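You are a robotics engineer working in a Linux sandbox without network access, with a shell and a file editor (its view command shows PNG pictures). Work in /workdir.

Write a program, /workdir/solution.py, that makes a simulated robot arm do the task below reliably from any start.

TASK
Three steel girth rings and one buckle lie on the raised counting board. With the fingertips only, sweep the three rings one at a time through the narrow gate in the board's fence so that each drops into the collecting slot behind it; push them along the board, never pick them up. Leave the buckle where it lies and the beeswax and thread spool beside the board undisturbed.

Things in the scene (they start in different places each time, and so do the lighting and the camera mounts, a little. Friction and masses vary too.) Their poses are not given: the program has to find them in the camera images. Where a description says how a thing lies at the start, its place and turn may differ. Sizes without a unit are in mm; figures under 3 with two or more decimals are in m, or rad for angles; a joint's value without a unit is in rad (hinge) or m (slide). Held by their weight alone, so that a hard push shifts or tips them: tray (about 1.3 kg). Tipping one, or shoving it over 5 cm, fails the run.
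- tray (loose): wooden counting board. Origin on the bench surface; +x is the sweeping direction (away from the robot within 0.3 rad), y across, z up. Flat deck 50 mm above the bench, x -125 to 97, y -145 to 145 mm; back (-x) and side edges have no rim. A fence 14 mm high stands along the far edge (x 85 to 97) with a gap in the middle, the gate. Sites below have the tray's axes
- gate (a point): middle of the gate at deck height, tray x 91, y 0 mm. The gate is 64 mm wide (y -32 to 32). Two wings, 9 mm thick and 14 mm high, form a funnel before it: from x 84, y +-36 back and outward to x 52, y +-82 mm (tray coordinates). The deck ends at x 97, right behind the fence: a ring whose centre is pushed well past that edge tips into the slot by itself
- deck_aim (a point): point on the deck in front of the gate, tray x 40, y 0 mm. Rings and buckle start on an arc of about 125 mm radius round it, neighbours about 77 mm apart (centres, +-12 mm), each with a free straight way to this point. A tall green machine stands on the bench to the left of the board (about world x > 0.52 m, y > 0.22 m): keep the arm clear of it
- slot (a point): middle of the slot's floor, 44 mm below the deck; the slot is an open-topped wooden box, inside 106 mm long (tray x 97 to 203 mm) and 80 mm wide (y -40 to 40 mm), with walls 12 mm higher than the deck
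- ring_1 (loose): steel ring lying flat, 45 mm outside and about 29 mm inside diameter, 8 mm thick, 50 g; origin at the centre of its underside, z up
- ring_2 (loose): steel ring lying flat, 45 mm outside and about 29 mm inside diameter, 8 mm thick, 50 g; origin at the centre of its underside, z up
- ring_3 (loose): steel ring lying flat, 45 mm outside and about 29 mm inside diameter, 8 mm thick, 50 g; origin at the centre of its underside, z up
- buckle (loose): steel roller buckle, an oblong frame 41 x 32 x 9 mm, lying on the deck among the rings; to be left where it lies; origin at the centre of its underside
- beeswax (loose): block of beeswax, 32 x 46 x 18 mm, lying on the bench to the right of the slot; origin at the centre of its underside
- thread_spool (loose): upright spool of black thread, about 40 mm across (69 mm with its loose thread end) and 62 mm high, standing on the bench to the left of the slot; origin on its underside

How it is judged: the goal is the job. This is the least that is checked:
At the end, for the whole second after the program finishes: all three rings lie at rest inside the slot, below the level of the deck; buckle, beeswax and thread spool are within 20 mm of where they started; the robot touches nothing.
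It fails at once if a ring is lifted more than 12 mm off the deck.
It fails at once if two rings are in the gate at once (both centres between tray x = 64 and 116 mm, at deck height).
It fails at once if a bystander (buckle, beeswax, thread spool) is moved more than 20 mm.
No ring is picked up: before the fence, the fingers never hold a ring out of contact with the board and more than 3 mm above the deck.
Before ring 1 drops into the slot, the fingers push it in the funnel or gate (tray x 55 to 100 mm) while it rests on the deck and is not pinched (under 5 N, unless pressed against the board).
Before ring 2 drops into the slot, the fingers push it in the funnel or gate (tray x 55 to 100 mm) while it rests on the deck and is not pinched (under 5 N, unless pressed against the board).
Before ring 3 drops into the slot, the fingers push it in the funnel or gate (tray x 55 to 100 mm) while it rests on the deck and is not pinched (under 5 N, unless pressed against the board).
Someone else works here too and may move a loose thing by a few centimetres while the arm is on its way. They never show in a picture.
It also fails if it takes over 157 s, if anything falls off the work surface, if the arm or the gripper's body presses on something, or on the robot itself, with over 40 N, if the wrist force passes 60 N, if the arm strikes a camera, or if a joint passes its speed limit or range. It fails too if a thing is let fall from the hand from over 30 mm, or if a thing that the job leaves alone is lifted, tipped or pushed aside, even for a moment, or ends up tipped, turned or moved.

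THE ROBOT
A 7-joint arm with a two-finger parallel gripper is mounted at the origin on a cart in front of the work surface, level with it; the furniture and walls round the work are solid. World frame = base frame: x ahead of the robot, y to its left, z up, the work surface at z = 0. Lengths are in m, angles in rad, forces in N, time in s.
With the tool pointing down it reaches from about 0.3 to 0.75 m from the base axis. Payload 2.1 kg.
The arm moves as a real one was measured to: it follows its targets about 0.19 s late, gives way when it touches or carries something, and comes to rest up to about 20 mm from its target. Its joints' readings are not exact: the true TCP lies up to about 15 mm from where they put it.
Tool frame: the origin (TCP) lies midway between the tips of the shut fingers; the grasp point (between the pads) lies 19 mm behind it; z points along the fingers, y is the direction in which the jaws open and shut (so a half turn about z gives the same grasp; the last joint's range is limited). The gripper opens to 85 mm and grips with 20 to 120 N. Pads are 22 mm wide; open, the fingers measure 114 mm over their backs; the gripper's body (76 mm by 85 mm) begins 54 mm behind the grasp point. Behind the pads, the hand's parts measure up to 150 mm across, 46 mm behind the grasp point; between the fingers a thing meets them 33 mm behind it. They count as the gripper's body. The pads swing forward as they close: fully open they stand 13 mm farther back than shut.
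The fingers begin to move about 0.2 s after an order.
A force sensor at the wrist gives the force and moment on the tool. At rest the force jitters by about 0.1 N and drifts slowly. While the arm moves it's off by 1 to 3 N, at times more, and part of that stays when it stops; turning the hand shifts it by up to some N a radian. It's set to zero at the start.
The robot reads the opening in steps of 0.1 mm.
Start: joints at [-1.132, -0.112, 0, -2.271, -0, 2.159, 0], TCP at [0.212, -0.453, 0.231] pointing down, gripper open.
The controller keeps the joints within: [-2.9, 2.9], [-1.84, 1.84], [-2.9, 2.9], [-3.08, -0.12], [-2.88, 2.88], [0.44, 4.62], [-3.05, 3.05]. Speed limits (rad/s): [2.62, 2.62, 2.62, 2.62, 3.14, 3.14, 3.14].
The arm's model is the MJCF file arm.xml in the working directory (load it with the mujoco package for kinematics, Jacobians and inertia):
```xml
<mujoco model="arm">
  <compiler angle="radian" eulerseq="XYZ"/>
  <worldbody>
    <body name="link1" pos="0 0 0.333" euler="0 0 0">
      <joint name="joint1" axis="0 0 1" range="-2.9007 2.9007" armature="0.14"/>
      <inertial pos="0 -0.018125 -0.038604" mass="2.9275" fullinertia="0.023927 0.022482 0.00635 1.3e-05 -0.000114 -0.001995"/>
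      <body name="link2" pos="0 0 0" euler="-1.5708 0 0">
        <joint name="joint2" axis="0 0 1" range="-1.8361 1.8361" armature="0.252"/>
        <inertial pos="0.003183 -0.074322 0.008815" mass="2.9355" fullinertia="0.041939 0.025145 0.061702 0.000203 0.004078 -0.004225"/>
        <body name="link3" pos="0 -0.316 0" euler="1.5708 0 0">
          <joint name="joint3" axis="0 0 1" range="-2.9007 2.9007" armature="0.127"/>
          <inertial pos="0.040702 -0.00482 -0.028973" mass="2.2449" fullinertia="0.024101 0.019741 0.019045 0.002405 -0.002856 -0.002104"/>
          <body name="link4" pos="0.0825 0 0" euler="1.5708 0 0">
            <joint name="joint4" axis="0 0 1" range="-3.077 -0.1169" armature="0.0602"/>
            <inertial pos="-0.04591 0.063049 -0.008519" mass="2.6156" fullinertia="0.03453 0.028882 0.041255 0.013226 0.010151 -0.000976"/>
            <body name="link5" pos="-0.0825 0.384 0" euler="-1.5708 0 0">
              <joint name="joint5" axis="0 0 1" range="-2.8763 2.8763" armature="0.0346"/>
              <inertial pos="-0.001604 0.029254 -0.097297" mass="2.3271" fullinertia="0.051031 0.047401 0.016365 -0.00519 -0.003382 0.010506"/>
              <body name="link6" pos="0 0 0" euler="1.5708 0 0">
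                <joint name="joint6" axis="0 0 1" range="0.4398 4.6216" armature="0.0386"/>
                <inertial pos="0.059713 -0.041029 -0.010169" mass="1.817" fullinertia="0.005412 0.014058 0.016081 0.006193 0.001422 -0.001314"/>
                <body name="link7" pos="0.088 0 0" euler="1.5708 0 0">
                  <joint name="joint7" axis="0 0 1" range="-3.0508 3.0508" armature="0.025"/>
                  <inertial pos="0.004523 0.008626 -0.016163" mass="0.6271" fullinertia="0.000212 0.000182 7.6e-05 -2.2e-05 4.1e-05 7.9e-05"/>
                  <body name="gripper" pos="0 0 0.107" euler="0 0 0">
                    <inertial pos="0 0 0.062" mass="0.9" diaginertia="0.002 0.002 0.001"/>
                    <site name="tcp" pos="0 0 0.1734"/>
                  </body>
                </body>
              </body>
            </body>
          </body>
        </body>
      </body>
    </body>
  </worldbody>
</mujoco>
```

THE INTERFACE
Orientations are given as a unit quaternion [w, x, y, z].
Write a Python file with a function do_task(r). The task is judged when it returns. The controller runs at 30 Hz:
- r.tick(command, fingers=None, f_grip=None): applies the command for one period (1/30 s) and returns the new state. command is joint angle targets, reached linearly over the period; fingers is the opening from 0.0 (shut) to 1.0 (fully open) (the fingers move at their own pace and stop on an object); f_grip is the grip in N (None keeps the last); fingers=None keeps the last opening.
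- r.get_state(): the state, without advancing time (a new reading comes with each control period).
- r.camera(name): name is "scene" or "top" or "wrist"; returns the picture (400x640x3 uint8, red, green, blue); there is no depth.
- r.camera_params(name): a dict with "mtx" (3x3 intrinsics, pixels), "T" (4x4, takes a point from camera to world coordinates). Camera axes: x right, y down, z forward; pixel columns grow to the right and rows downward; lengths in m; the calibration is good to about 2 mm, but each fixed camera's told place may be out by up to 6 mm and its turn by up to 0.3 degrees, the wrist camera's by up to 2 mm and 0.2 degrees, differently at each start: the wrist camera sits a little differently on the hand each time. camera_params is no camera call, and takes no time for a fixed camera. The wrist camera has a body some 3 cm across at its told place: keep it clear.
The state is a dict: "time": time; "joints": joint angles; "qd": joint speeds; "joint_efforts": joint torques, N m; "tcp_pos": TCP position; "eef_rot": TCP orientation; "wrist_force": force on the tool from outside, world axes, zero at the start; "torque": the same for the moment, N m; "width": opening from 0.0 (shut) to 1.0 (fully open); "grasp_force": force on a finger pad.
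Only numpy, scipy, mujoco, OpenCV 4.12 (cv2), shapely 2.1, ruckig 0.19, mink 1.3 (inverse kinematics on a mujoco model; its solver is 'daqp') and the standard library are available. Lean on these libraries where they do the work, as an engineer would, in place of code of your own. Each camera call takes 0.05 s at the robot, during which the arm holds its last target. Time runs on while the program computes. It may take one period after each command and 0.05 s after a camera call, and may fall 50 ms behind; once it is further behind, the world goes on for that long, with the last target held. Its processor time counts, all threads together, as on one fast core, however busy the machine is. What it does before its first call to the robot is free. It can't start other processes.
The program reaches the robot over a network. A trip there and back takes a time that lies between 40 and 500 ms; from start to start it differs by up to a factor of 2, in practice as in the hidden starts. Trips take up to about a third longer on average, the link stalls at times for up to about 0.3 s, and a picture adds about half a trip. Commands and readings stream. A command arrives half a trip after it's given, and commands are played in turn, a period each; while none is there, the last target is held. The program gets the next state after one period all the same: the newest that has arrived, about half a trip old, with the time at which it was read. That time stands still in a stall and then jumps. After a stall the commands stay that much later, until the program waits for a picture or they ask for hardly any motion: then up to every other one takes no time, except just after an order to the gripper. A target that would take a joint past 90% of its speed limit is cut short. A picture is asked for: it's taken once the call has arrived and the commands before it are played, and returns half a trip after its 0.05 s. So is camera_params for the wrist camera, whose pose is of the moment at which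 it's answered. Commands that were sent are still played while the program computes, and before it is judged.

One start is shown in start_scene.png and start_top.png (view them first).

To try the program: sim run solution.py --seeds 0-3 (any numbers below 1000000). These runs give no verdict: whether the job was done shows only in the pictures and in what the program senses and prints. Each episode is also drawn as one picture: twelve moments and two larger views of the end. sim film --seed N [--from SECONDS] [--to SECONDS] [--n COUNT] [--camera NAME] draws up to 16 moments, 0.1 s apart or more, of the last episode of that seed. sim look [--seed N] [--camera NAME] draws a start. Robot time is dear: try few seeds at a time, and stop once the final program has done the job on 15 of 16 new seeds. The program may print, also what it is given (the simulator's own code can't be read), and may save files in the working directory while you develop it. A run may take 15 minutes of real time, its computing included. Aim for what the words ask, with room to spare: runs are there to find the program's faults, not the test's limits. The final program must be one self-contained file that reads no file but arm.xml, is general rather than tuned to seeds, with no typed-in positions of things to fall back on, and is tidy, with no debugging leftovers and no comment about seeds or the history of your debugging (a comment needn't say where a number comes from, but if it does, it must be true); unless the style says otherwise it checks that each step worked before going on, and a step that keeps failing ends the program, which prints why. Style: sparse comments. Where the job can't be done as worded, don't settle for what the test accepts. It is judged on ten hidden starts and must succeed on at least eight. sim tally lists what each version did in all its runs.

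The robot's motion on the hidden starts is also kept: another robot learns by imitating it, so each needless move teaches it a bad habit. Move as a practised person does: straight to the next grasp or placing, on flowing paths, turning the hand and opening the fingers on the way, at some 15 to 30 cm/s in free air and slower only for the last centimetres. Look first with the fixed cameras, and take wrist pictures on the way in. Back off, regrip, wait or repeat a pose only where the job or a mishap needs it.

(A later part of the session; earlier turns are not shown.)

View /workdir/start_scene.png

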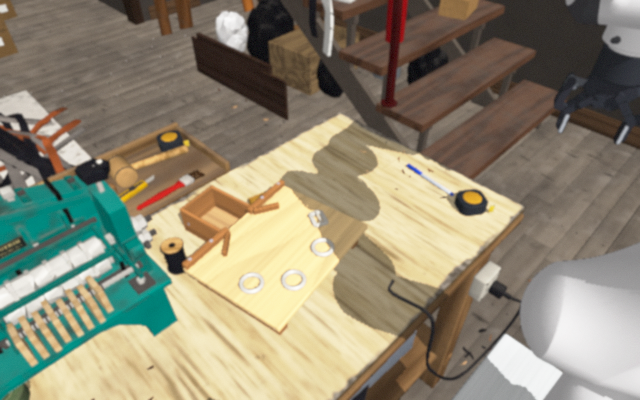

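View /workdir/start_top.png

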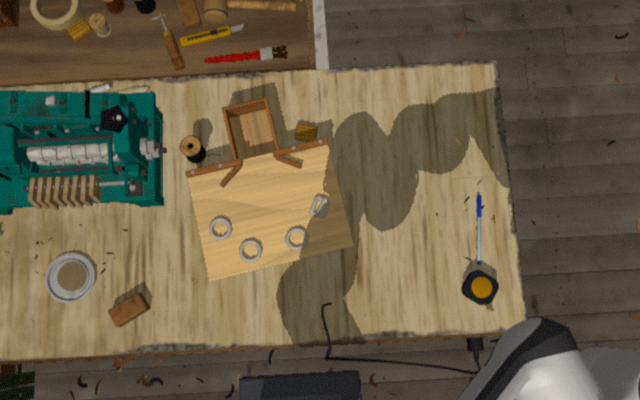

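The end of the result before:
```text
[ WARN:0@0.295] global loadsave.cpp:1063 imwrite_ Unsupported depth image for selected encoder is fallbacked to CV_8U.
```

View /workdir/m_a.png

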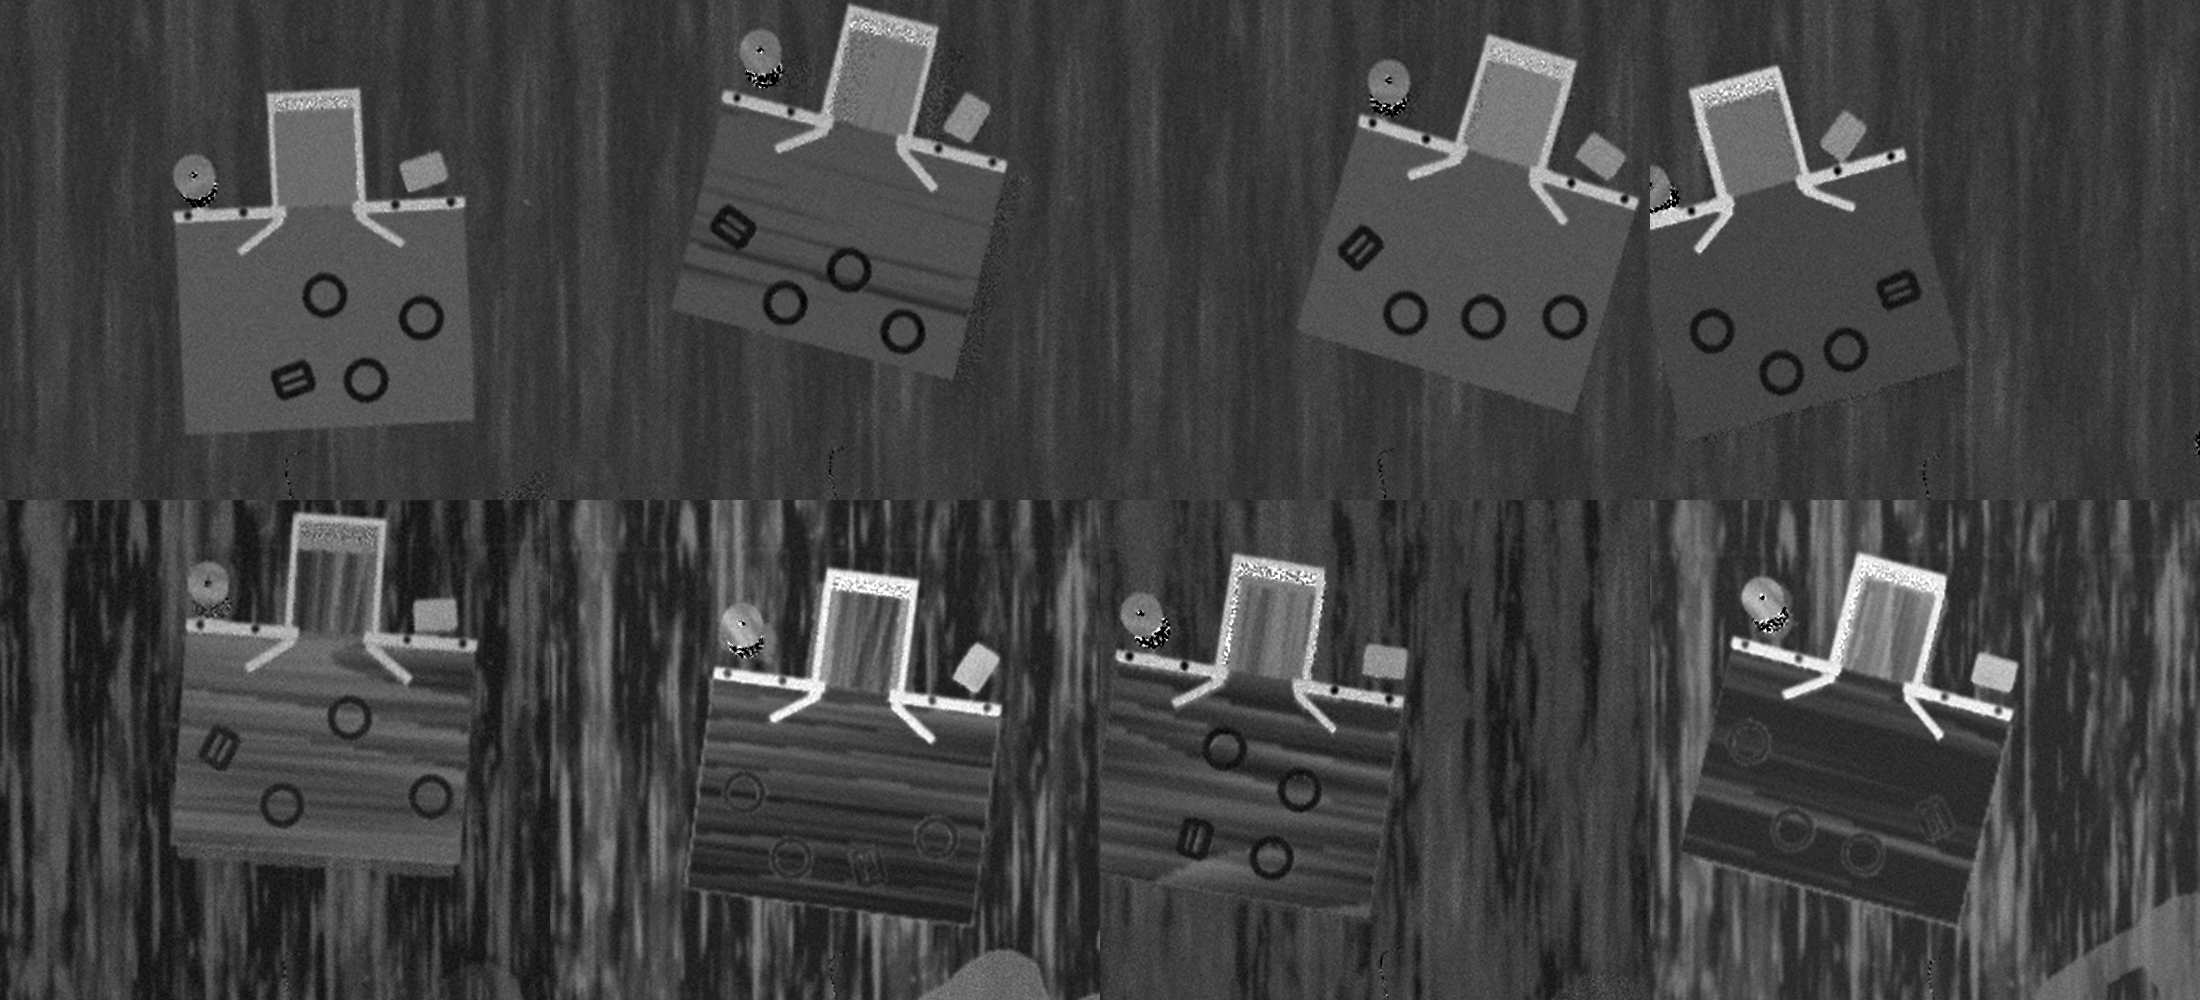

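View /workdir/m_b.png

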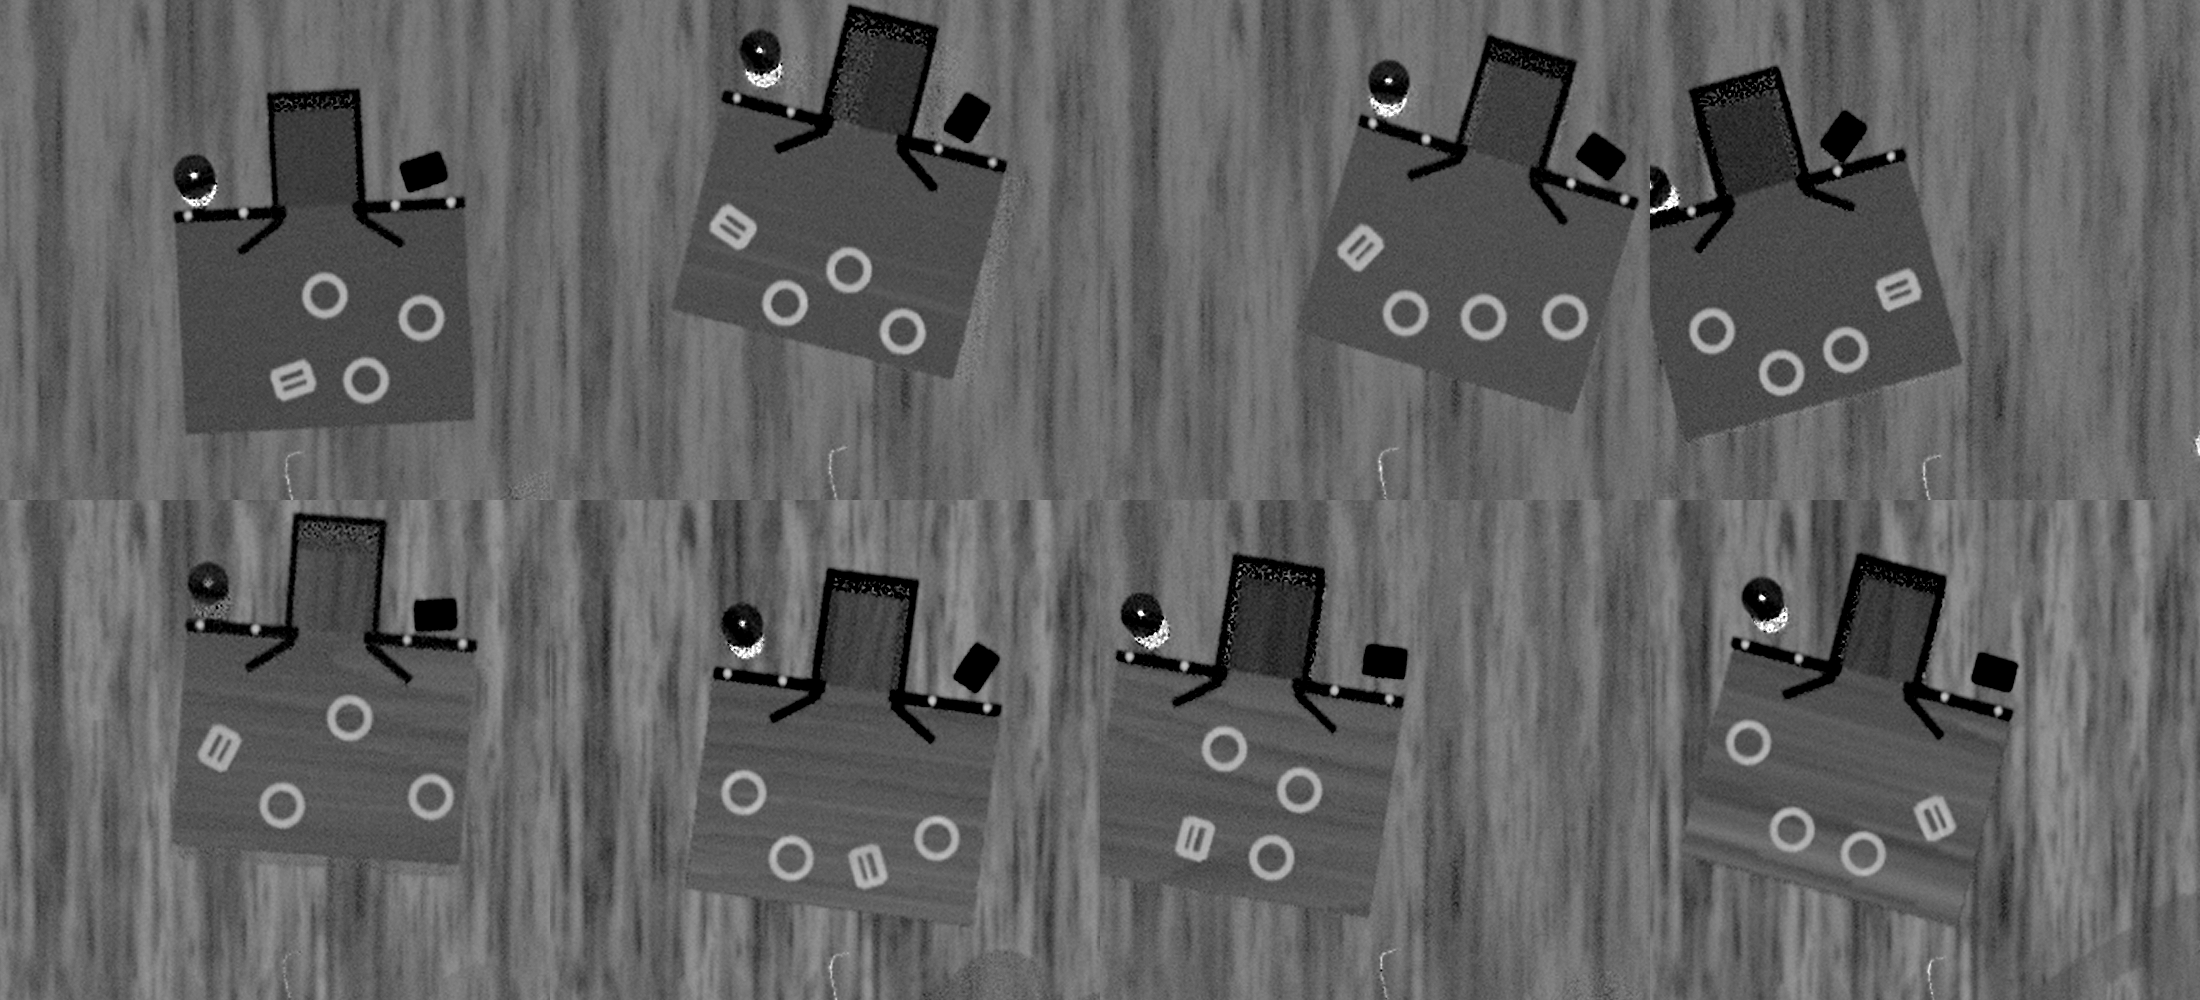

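```bash
cd /workdir; cat > lib.py <<'E'
import numpy as np, cv2, mujoco
from scipy.spatial.transform import Rotation as Rot
from scipy.optimize import minimize
from scipy.ndimage import map_coordinates
DECK=.05
M=mujoco.MjModel.from_xml_path("arm.xml"); Dt=mujoco.MjData(M)
def fk(q):
    Dt.qpos[:]=q; mujoco.mj_kinematics(M,Dt); T=np.eye(4); T[:3,:3]=Dt.site_xmat[0].reshape(3,3); T[:3,3]=Dt.site_xpos[0]; return T
def jac(q):
    fk(q); mujoco.mj_comPos(M,Dt); J=np.zeros((6,7)); mujoco.mj_jacSite(M,Dt,J[:3],J[3:],0); return J
def down(yaw):
    c,s=np.cos(yaw),np.sin(yaw); return np.array([[c,s,0],[s,-c,0],[0,0,-1.]])
def ik(p,yaw,q):
    q=q.copy()
    for _ in range(4):
        T=fk(q); e=np.r_[p-T[:3,3],Rot.from_matrix(down(yaw)@T[:3,:3].T).as_rotvec()]
        J=jac(q); k=[0,1,3,4,5,6]; q[k]+=np.linalg.solve(J[:,k],e)
    return q
def project(P,K,T):
    c=(P-T[:3,3])@T[:3,:3]; u=c@K.T; return u[...,:2]/u[...,2:]
def ortho(f,K,T,z,x0,y0,nx,ny,s):
    H=K@np.linalg.inv(T)[:3]@np.array([[0,s,x0],[s,0,y0],[0,0,z],[0,0,1]])
    return cv2.warpPerspective(f,H,(ny,nx),flags=cv2.INTER_LINEAR|cv2.WARP_INVERSE_MAP,borderMode=cv2.BORDER_REPLICATE)
def feats(img):
    L=np.log(img.astype('f4')+8); return L[...,0]-L[...,1], L[...,2]-(L[...,0]+L[...,1])/2
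def R2(a): return np.array([[np.cos(a),-np.sin(a)],[np.sin(a),np.cos(a)]])
BARS=[((.091,s*.032),(.091,s*.145),.012) for s in(1,-1)]+[((.084,s*.036),(.052,s*.082),.009) for s in(1,-1)]+[((.097,s*.043),(.206,s*.043),.006) for s in(1,-1)]+[((.206,-.043),(.206,.043),.006)]
def find_tray(img,K,T):
    a,b=feats(img); s=.003
    o=ortho(a,K,T,.064,.35,-.45,180,270,s); best=(-1,)
    for yaw in np.arange(-.4,.41,.04):
        t=np.zeros((76,116),'u1')
        for p,q,w in BARS:
            pp=[tuple(np.round(((R2(yaw)@v+[-.01,.174])/s)[::-1]*16).astype(int)) for v in(p,q)]
            cv2.line(t,*pp,255,int(round(w/s)),cv2.LINE_AA,4)
        m=cv2.matchTemplate(o,t.astype('f4'),cv2.TM_CCOEFF_NORMED); _,v,_,l=cv2.minMaxLoc(m)
        if v>best[0]: best=(v,.35+l[1]*s-.01,-.45+l[0]*s+.174,yaw)
    P=np.vstack([np.linspace(p,q,30) for p,q,w in BARS[:6]]); g=cv2.GaussianBlur(a,(0,0),1.5)
    def cost(x):
        u=project(np.c_[P@R2(x[2]/100).T+x[:2]/1000,np.full(len(P),.061)],K,T); return -map_coordinates(g,u.T[::-1],order=1).mean()
    x=np.array(best[1:])*[1000,1000,100]
    x=minimize(cost,x,method='Nelder-Mead',options=dict(initial_simplex=np.vstack([x,x+2*np.eye(3)]),xatol=.05,fatol=1)).x
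    return x/[1000,1000,100],best[0]
E
cat > exp1.py <<'E'
import sys; sys.path.insert(0,'/workdir')
E
cat lib.py > exp1.py; cat >> exp1.py <<'E'
import pickle,time
def do_task(r):
    log=[];pics=[]
    p=r.camera_params('top'); img=r.camera('top'); tr,sc=find_tray(img,p['mtx'],p['T']); print(tr,sc)
    s=r.get_state(); q=np.array([-1.132,-.112,0,-2.271,0,2.159,0]); cur=np.r_[fk(q)[:3,3],-1.132]
    def tick(f=None):
        s=r.tick(q,fingers=f); log.append((q.copy(),s))
    def go(x,y,z,yaw,T,f=None,hold=20):
        nonlocal q,cur
        g=np.r_[tr[:2]+R2(tr[2])@[x,y],z,yaw+tr[2]]; n=int(T*30)
        for i in range(1,n+1):
            u=i/n; u=u**3*(10-15*u+6*u*u); c=cur+(g-cur)*u; q=ik(c[:3],c[3],q); tick(f)
        cur=g
        for i in range(hold): tick()
    def pic():
        a=r.get_state(); im=r.camera('wrist'); b=r.get_state(); pics.append((len(log),im,a,b,r.camera_params('wrist')))
    go(-.03,0,.2,0,2.5,f=.28); pic()
    go(-.1,.08,.1,-.6,1.2); pic()
    go(.02,0,.1,0,1.5); pic()
    go(.09,0,.1,0,1.)
    go(-.1,-.08,.13,.6,1.2); pic()
    go(-.1,-.08,.09,.6,1.); pic()
    go(.02,0,.09,0,2.5)
    go(-.12,0,.09,0,1.2); pic()
    go(.09,0,.09,0,2.5)
    pickle.dump(dict(log=log,pics=pics,tr=tr,top=img,top_p=p),open(f"data/e{time.time():.3f}.pkl","wb"))
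E
python - <<'E'
from lib import *
import pickle,glob,time
for f in sorted(glob.glob('data/g*')):
    d=pickle.load(open(f,'rb'));t=time.time();print(find_tray(d['top'],d['top_p']['mtx'],d['top_p']['T']),time.time()-t,find_tray(d['scene'],d['scene_p']['mtx'],d['scene_p']['T']))
E
sim run exp1.py --seeds 0-2; python -c "import matplotlib"
```

```text
(array([ 0.49726921, -0.12309487,  0.05180694]), 0.6145032644271851) 0.056807518005371094 (array([ 0.49751414, -0.11456761,  0.06209298]), 0.5973440408706665)
(array([ 0.57730308, -0.09214093, -0.24713532]), 0.6476088762283325) 0.036573171615600586 (array([ 0.56254015, -0.08028813, -0.23613613]), 0.6112942695617676)
(array([ 0.54807432, -0.1702338 , -0.29257766]), 0.6285639405250549) 0.03413844108581543 (array([ 0.5370459 , -0.16775859, -0.28846374]), 0.6282233595848083)
(array([0.51804623, 0.05958706, 0.26647955]), 0.6413600444793701) 0.03678131103515625 (array([0.51971835, 0.05755289, 0.2772007 ]), 0.34000664949417114)
(array([ 0.57077678, -0.12365055, -0.07323375]), 0.6321489810943604) 0.036581993103027344 (array([ 0.57539492, -0.1191054 , -0.06417576]), 0.6012911796569824)
(array([ 0.51567055, -0.0944805 , -0.13149408]), 0.6665807366371155) 0.037370920181274414 (array([ 0.5211067 , -0.09123094, -0.11262401]), 0.6212387084960938)
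(array([ 0.52869253,  0.05331131, -0.16845442]), 0.6114968657493591) 0.03676128387451172 (array([ 0.52007814,  0.05815447, -0.16159072]), 0.44019851088523865)
(array([ 5.30637361e-01,  2.45295162e-04, -2.61004294e-01]), 0.6223009824752808) 0.03618478775024414 (array([ 0.53645482,  0.00184535, -0.24240702]), 0.6662771105766296)
seed 0: ran (30.67 s)
  peaks (forces smoothed over 0.04 s; joint_speed as a share of its limit): {'wrist_N': 1.32, 'joint_speed': 0.39}
  printed:
    [ 0.54807432 -0.1702338  -0.29257766] 0.6285639405250549
seed 1: ran (31.22 s)
  peaks (forces smoothed over 0.04 s; joint_speed as a share of its limit): {'wrist_N': 2.05, 'joint_speed': 0.41}
  printed:
    [0.51804623 0.05958706 0.26647955] 0.6413600444793701
seed 2: ran (29.97 s)
  peaks (forces smoothed over 0.04 s; joint_speed as a share of its limit): {'wrist_N': 1.24, 'joint_speed': 0.42}
  printed:
    [ 0.57730308 -0.09214093 -0.24713532] 0.6476088762283325
seed 0 drawn, picture: /workdir/pics/film_11_0.png
seed 1 drawn, picture: /workdir/pics/film_11_1.png
seed 2 drawn, picture: /workdir/pics/film_11_2.png
3 run
Traceback (most recent call last):
  File "<string>", line 1, in <module>
    import matplotlib
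ModuleNotFoundError: No module named 'matplotlib'
```

```bash
cd /workdir; cat > pl.py <<'E'
import numpy as np,cv2
def plot(panels,fn,W=1800,H=200):
    out=[]
    for name,t,Y in panels:
        Y=np.array(Y).reshape(len(t),-1); im=np.full((H,W,3),255,'u1'); lo,hi=np.nanmin(Y),np.nanmax(Y)+1e-9
        st=10**np.floor(np.log10((hi-lo)/2)); st*= 2 if (hi-lo)/st>10 else 1
        X=lambda t_:(40+(t_-t[0])/(t[-1]-t[0])*(W-50)); Yf=lambda y:H-8-(y-lo)/(hi-lo)*(H-16)
        for g in np.arange(np.ceil(lo/st)*st,hi,st):
            cv2.line(im,(40,int(Yf(g))),(W,int(Yf(g))),(220,)*3); cv2.putText(im,f"{g:.3g}" if abs(g)>1e-9 else "0",(0,int(Yf(g))+4),0,.4,(0,0,0))
        for g in np.arange(np.ceil(t[0]),t[-1]):
            cv2.line(im,(int(X(g)),0),(int(X(g)),H),(220,)*3); cv2.putText(im,f"{g:.0f}",(int(X(g)),H-2),0,.35,(0,0,0))
        for y,c in zip(Y.T,[(0,0,255),(0,160,0),(255,0,0),(0,160,200),(200,0,200),(200,200,0),(0,0,0)]):
            cv2.polylines(im,[np.c_[X(np.array(t)),Yf(y)].astype('i4')],False,c,1,cv2.LINE_AA)
        cv2.putText(im,name,(60,14),0,.5,(0,0,0)); cv2.line(im,(0,H-1),(W,H-1),(0,0,0)); out.append(im)
    cv2.imwrite(fn,np.vstack(out))
E
cat > a1.py <<'E'
from lib import *; from pl import plot
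import pickle,glob
D=[pickle.load(open(f,'rb')) for f in sorted(glob.glob('data/e*'))]
d=D[0]; Q=np.array([l[0] for l in d['log']]); S=[l[1] for l in d['log']]; q=np.array([s['joints'] for s in S]); t=np.arange(len(Q))/30
P=np.array([fk(x)[:3,3] for x in Q]); p=np.array([s['tcp_pos'] for s in S])
sh=np.clip(np.arange(len(Q))-15,0,None)
plot([('cmd',t,P*1000),('err',t,np.clip((p-P[sh])*1000,-20,20)),('qerr',t,np.clip((q-Q[sh])*1000,-40,40)),('q',t,q-q[200]),('F',t,[s['wrist_force'] for s in S]),('dt',t,np.clip(np.r_[0,np.diff([s['time'] for s in S])],0,.2)),('w',t,[s['width'] for s in S])],'p.png')
for d in D:
  for n,im,a,b,cp in d['pics']: print(n,a['time'],b['time'],np.round((b['tcp_pos']-fk(d['log'][n-1][0])[:3,3])*1000,1),np.round((b['joints']-d['log'][n-1][0])*1000,1),b['width'])
cv2.imwrite('m_w.png',np.vstack([np.hstack([D[k]['pics'][i][1] for k in range(3)]) for i in (0,1,2,4)])[...,::-1])
E
python a1.py
```

View /workdir/p.png

View /workdir/m_w.png

```text
95 3.6333 4.525 [-4.   0.8 -5.5] [ -2.    1.5   1.2 -11.5   0.    4.6  15.3] 0.27963700234192035
151 6.7833 7.5167 [-0.4 -1.2 -4.4] [ -3.7  19.3   1.2  16.7   0.  -17.1 -20.8] 0.27963700234192035
216 10.25 11.075 [ 0.6  1.3 -6. ] [  5.3   3.   -2.8 -18.1   0.   35.9  17.4] 0.27963700234192035
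322 15.1917 16.0083 [ 1.7 -0.3 -5.5] [  5.7  28.7  -4.6  25.1   0.  -19.6  16.5] 0.27963700234192035
372 18.1917 18.9833 [-1.   1.  -4.4] [  5.7  16.5  -4.6  13.5   0.  -17.   16.5] 0.27963700234192035
523 24.5 25.2167 [ 1.9 -2.  -6.8] [ -0.4  33.8  -2.4  27.7   0.  -17.1 -20.1] 0.27963700234192035
95 3.675 4.4583 [-4.4 -1.  -5.7] [-4.8  4.3  3.9 -8.2  0.  -0.4 15.2] 0.27963700234192035
151 6.9417 7.7917 [-0.1 -1.9 -4. ] [ -8.   20.1   3.8  15.8   0.  -16.5 -21.8] 0.27963700234192035
216 10.4 11.2 [ 0.1  1.5 -6.2] [  5.5   5.6  -2.6 -16.1   0.   35.9  17.6] 0.27963700234192035
322 15.325 16.1083 [ 1.7 -0.7 -5.9] [  4.9  32.8  -6.4  26.5   0.  -19.4  14.9] 0.27963700234192035
372 18.3 19.1167 [-1.1 -0.6 -3.3] [  4.9  16.   -6.4  15.    0.  -19.7  14.9] 0.27963700234192035
523 24.725 25.5667 [ 1.3  2.7 -5.8] [  9.1  32.9  -2.8  25.1   0.  -16.6  19.5] 0.27963700234192035
95 3.625 4.325 [-2.4 -0.6 -6.1] [ -4.7   2.1   2.9 -14.    0.   14.9   0.4] 0.27963700234192035
151 6.725 7.425 [-0.1 -0.8 -4.6] [ -4.6  19.3   2.8  17.1   0.  -17.2 -20.3] 0.27963700234192035
216 10.0583 10.7833 [ 0.3  0.9 -5.9] [  4.8   2.3  -3.  -18.6   0.   35.9  17. ] 0.27963700234192035
322 14.8083 15.45 [ 1.9  0.4 -5.5] [  5.9  28.5  -3.9  25.1   0.  -19.4  17. ] 0.27963700234192035
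372 17.4917 18.4167 [-0.5  1.1 -3.4] [  5.9  15.2  -3.9  14.8   0.  -18.9  17. ] 0.27963700234192035
523 23.825 24.6 [ 1.9 -4.  -6.9] [ -5.3  33.5  -2.6  28.    0.  -17.3 -24. ] 0.27963700234192035
```

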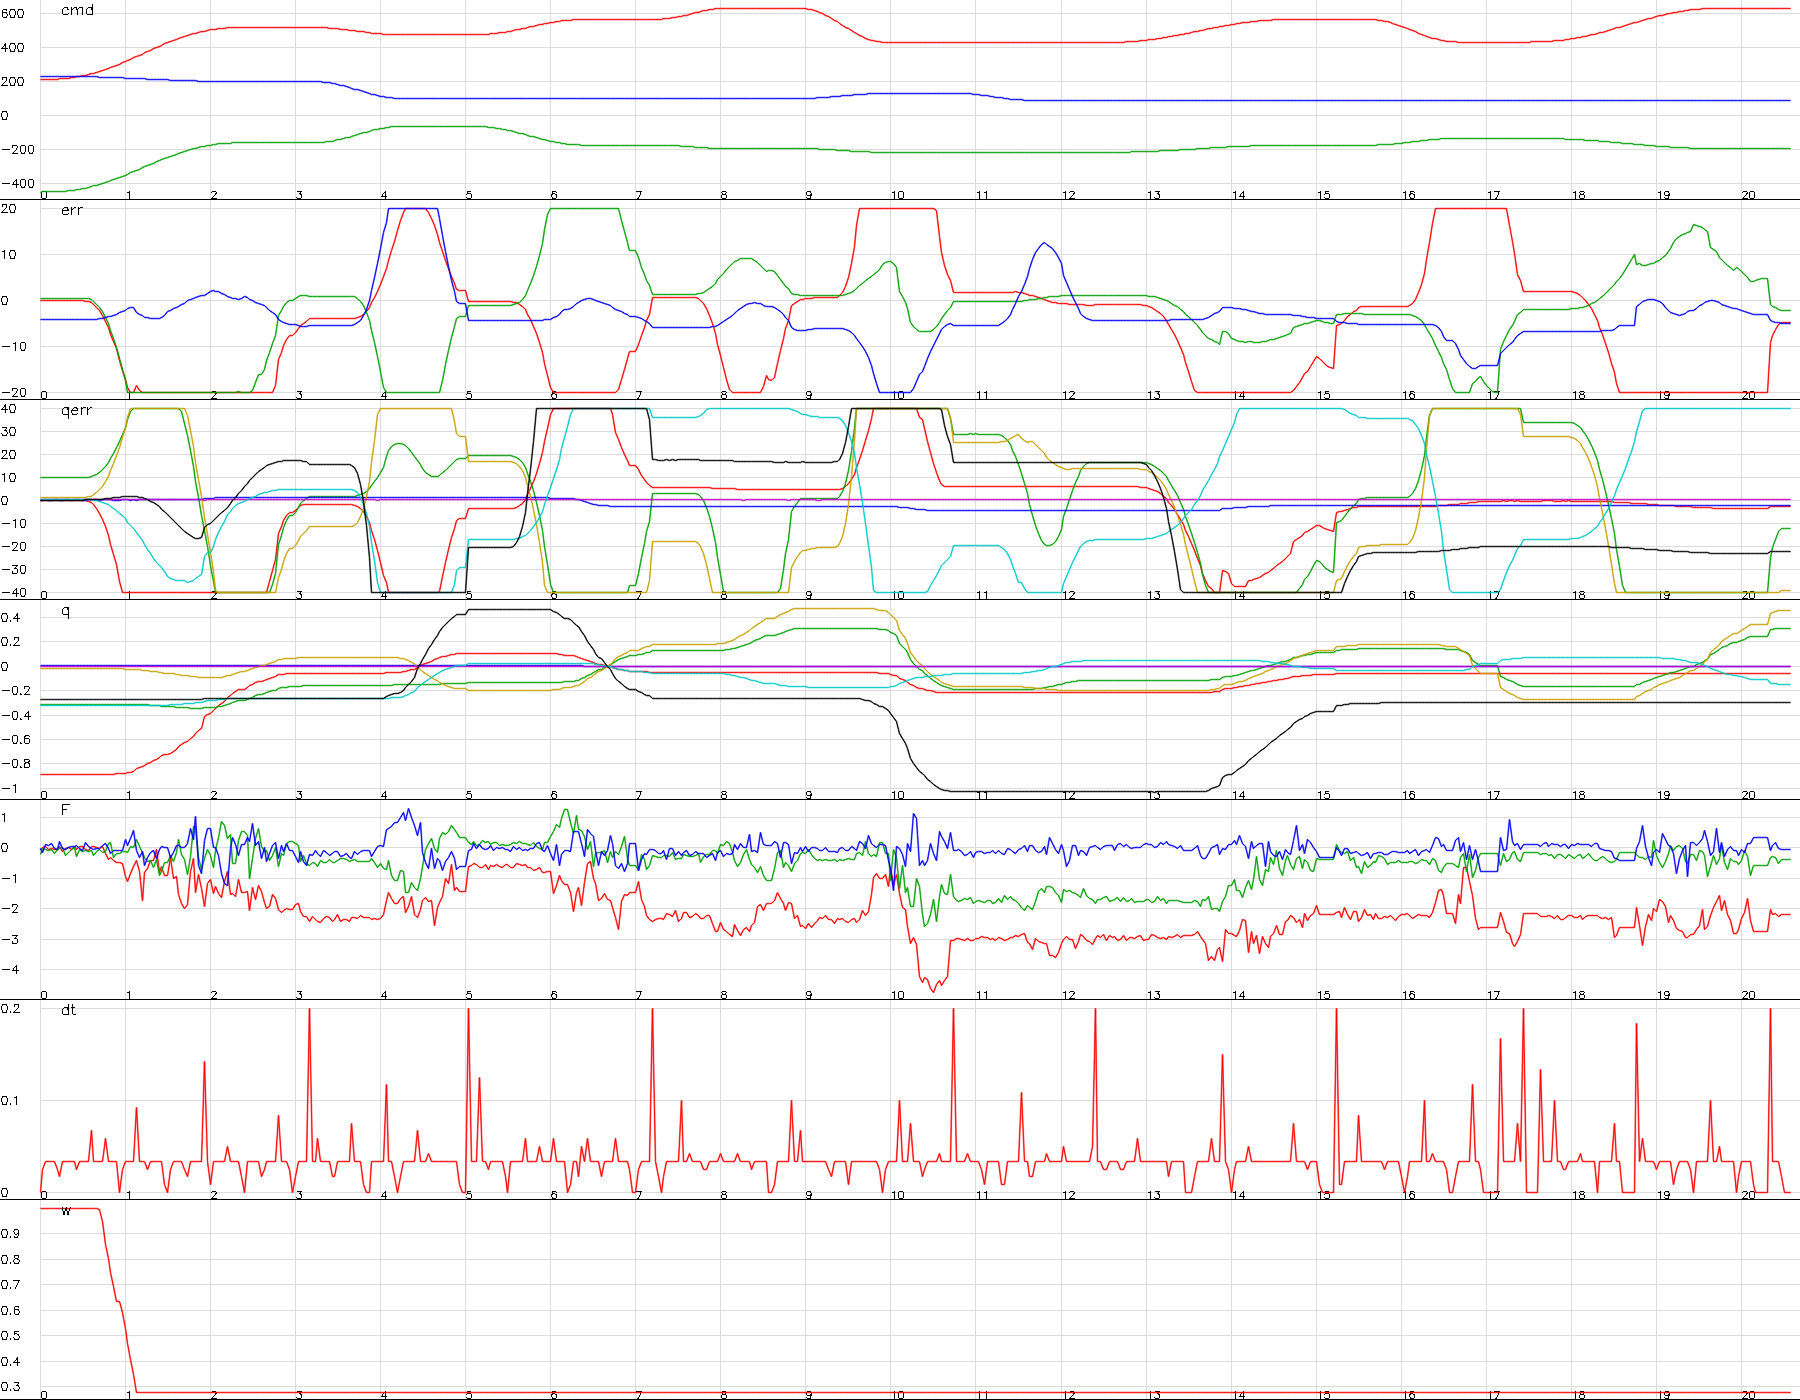

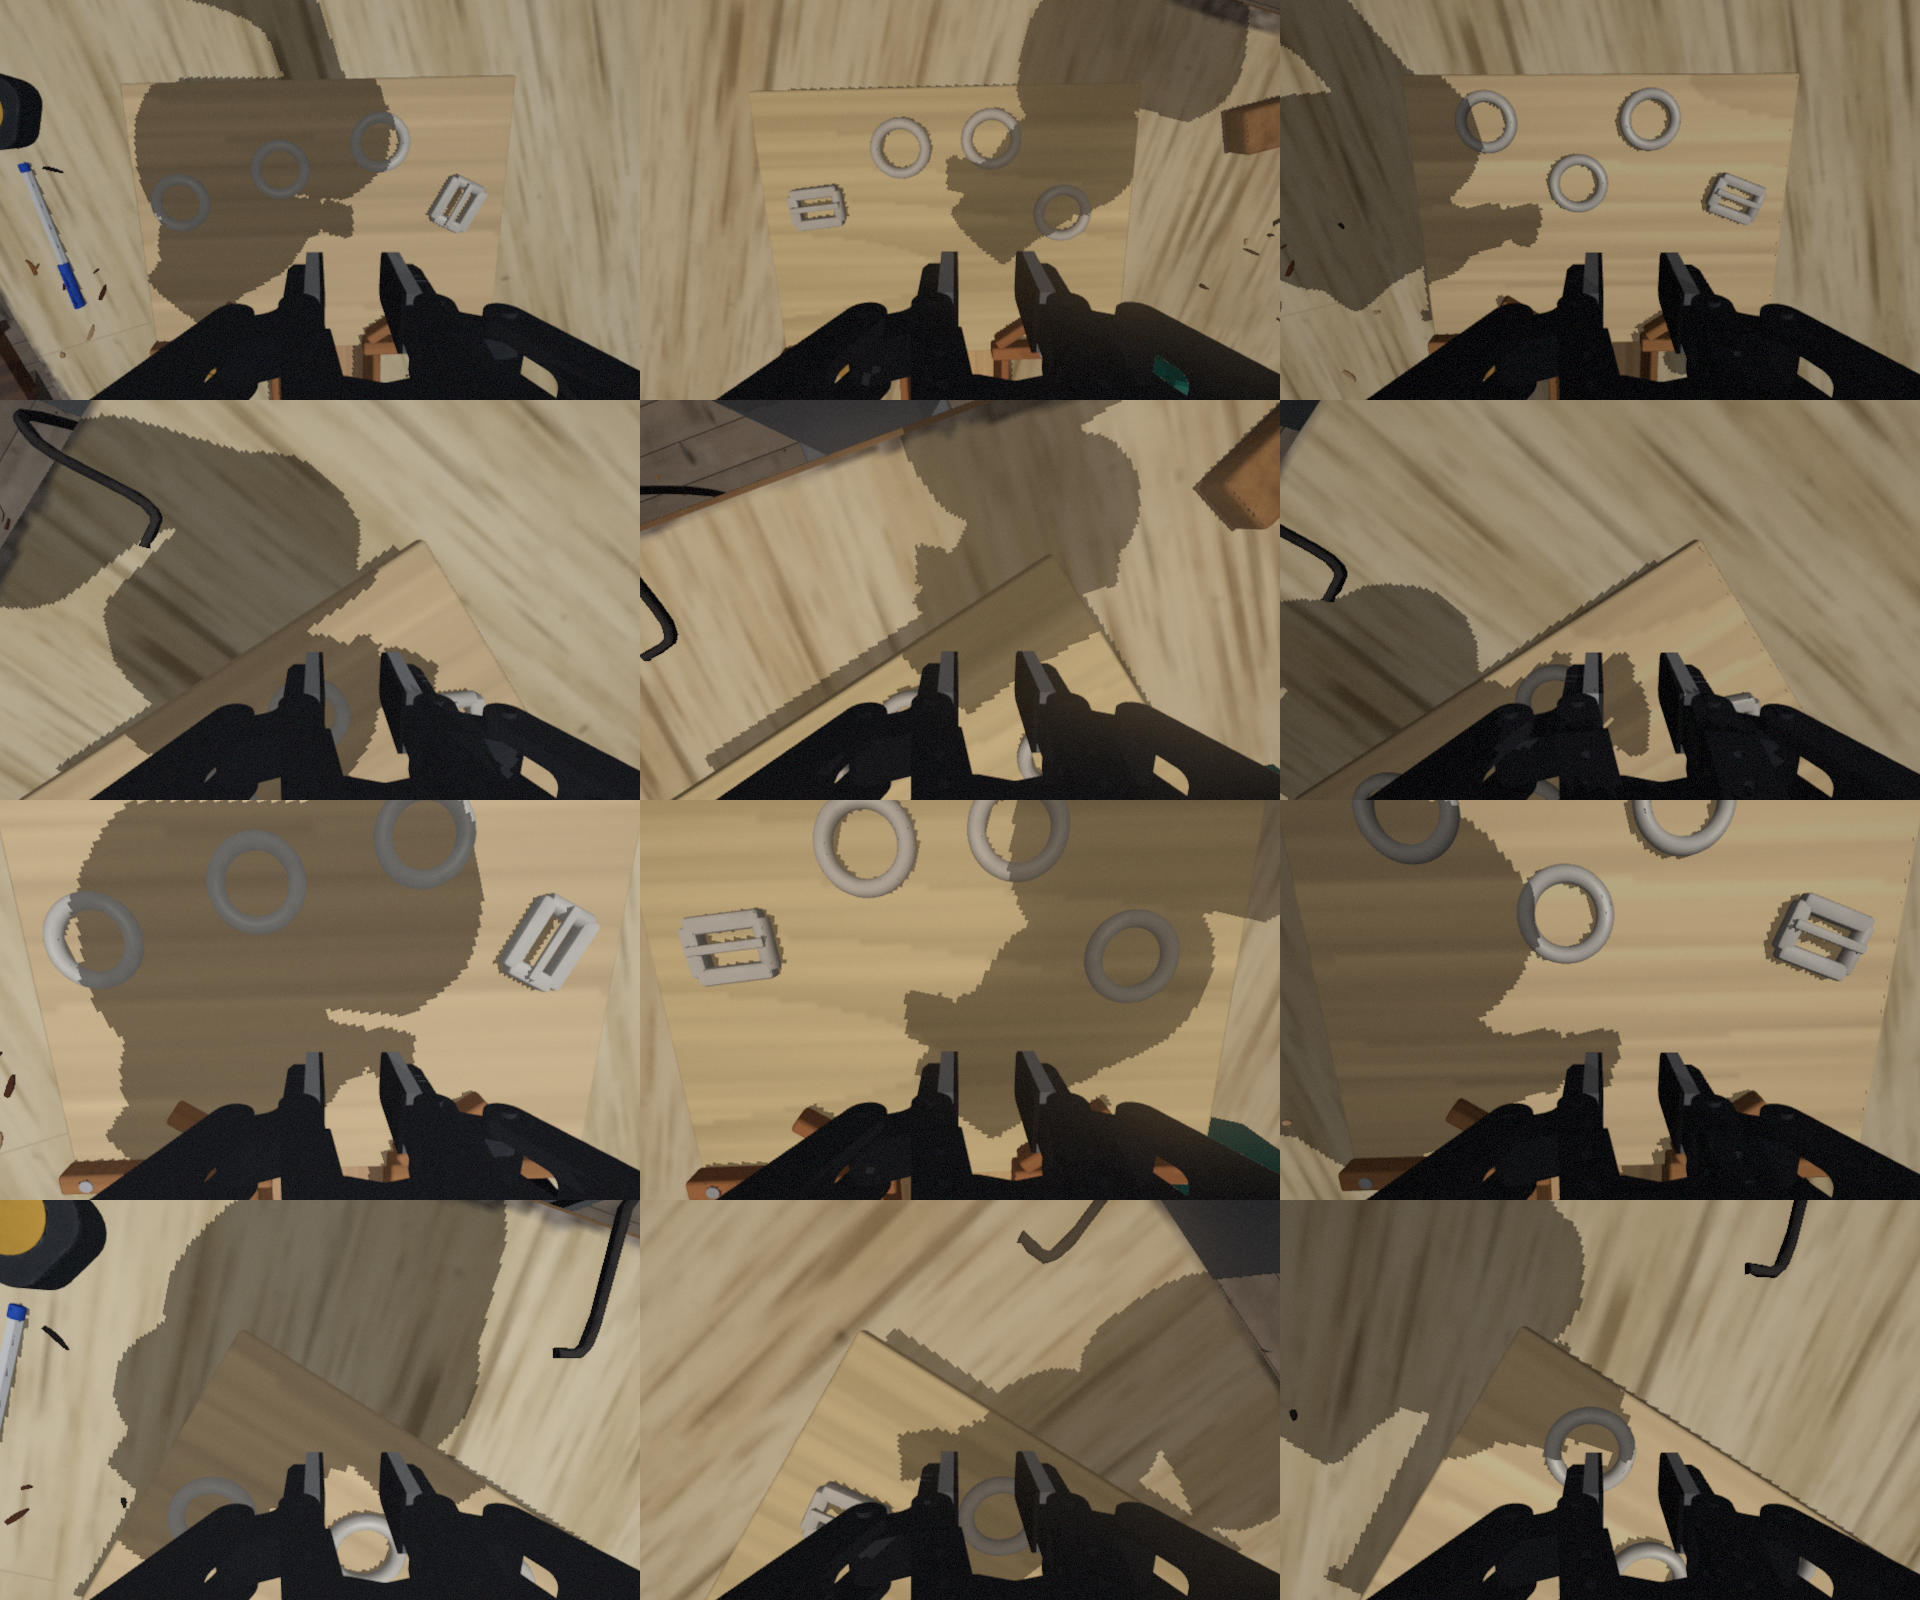

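```bash
cd /workdir; cat > a2.py <<'E'
from lib import *; from pl import plot
import pickle,glob
np.set_printoptions(precision=3,suppress=True,linewidth=180)
D=[pickle.load(open(f,'rb')) for f in sorted(glob.glob('data/e*'))]
def grav(q,qd=None):
    Dt.qpos[:]=q;Dt.qvel[:]=0 if qd is None else qd;mujoco.mj_forward(M,Dt);return Dt.qfrc_bias.copy()
for d in D:
  for n,im,a,b,cp in d['pics']:
    e=d['log'][n-1][0]-b['joints']; J=jac(b['joints']); K=J.T@np.diag([750]*3+[15]*3)@J+np.diag([40,30,50,25,35,25,10])
    print(e*1000,b['joint_efforts']-grav(b['joints']),K@e)
d=D[0];S=[l[1] for l in d['log']];t=np.array([s['time'] for s in S])
tau=np.array([s['joint_efforts']-grav(s['joints'],s['qd']) for s in S]);qd=np.array([s['qd'] for s in S])
plot([(str(j+1),t,np.c_[tau[:,j],qd[:,j]*3]) for j in range(7)],'p.png')
E
python a2.py
```

View /workdir/p.png

```text
[  2.01   -1.481  -1.215  11.53   -0.002  -4.612 -15.311] [ 0.416 -1.394  0.292  1.599 -0.135  0.271 -0.439] [ 0.492 -2.815  0.353  3.605 -0.093  1.226 -0.395]
[  3.738 -19.275  -1.192 -16.746  -0.013  17.112  20.781] [ 0.098 -1.685 -0.105 -0.04   0.198  0.696  0.447] [ 0.306 -2.503  0.112  1.214  0.304  1.049  0.481]
[ -5.298  -3.033   2.771  18.057  -0.015 -35.863 -17.402] [-0.317 -1.394  0.08   1.429 -0.176 -0.837 -0.441] [-0.602 -2.485 -0.31   2.013 -0.28  -0.729 -0.395]
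[ -5.671 -28.692   4.601 -25.124  -0.01   19.617 -16.471] [-0.111 -2.292  0.347 -0.26  -0.185  0.743 -0.443] [-0.165 -2.987  0.29   0.741 -0.213  0.842 -0.396]
[ -5.668 -16.461   4.609 -13.538  -0.018  17.016 -16.457] [-0.106 -1.626  0.365  0.2   -0.201  0.743 -0.436] [-0.136 -2.612  0.314  1.726 -0.211  1.284 -0.395]
[  0.44  -33.802   2.417 -27.712  -0.014  17.053  20.05 ] [-0.016 -2.485  0.095 -0.429  0.192  0.697  0.41 ] [ 0.222 -3.29   0.337  0.539  0.299  0.709  0.458]
[  4.836  -4.321  -3.853   8.215  -0.      0.368 -15.187] [ 0.528 -1.481  0.139  1.583 -0.141  0.457 -0.446] [ 0.632 -2.874  0.237  3.806 -0.082  1.512 -0.395]
[  7.995 -20.097  -3.824 -15.803  -0.017  16.543  21.784] [ 0.344 -1.555 -0.174 -0.056  0.195  0.69   0.445] [ 0.615 -2.264  0.074  1.249  0.333  1.099  0.482]
[ -5.52   -5.61    2.618  16.086  -0.011 -35.915 -17.578] [-0.3   -1.391  0.073  1.367 -0.175 -0.83  -0.44 ] [-0.597 -2.391 -0.293  1.921 -0.28  -0.724 -0.395]
[ -4.913 -32.779   6.402 -26.513  -0.012  19.421 -14.915] [ 0.153 -2.427  0.668 -0.305 -0.209  0.761 -0.437] [ 0.255 -3.103  0.765  0.772 -0.138  0.87  -0.395]
[ -4.916 -15.959   6.407 -15.025  -0.01   19.667 -14.915] [ 0.158 -1.364  0.664 -0.066 -0.218  0.763 -0.449] [ 0.283 -2.085  0.801  1.264 -0.161  1.226 -0.395]
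[ -9.061 -32.899   2.811 -25.097  -0.01   16.551 -19.491] [-0.595 -2.201 -0.082 -0.419 -0.163  0.699 -0.437] [-0.943 -2.877 -0.399  0.662 -0.312  0.831 -0.394]
[  4.665  -2.143  -2.905  13.963  -0.011 -14.87   -0.374] [ 0.452 -1.467  0.124  1.592  0.    -0.093 -0.079] [ 0.608 -2.845  0.284  3.18   0.097  0.544 -0.036]
[  4.635 -19.304  -2.826 -17.133  -0.012  17.244  20.32 ] [ 0.072 -1.762 -0.231 -0.006  0.199  0.701  0.442] [ 0.215 -2.625 -0.094  1.241  0.277  1.046  0.48 ]
[ -4.819  -2.337   3.036  18.64   -0.008 -35.865 -16.973] [-0.199 -1.379  0.195  1.447 -0.171 -0.846 -0.441] [-0.392 -2.477 -0.093  2.03  -0.243 -0.729 -0.394]
[ -5.923 -28.539   3.945 -25.113  -0.011  19.393 -17.023] [-0.22  -2.273  0.226 -0.281 -0.172  0.739 -0.445] [-0.344 -2.955  0.086  0.693 -0.249  0.811 -0.396]
[ -5.917 -15.184   3.936 -14.841  -0.018  18.887 -17.022] [-0.201 -1.392  0.238 -0.039 -0.185  0.734 -0.439] [-0.32  -2.144  0.098  1.223 -0.238  1.157 -0.396]
[  5.28  -33.473   2.589 -28.017  -0.017  17.296  24.017] [ 0.65  -2.507  0.58  -0.43   0.165  0.688  0.434] [ 1.283 -3.337  1.251  0.518  0.442  0.691  0.482]
```

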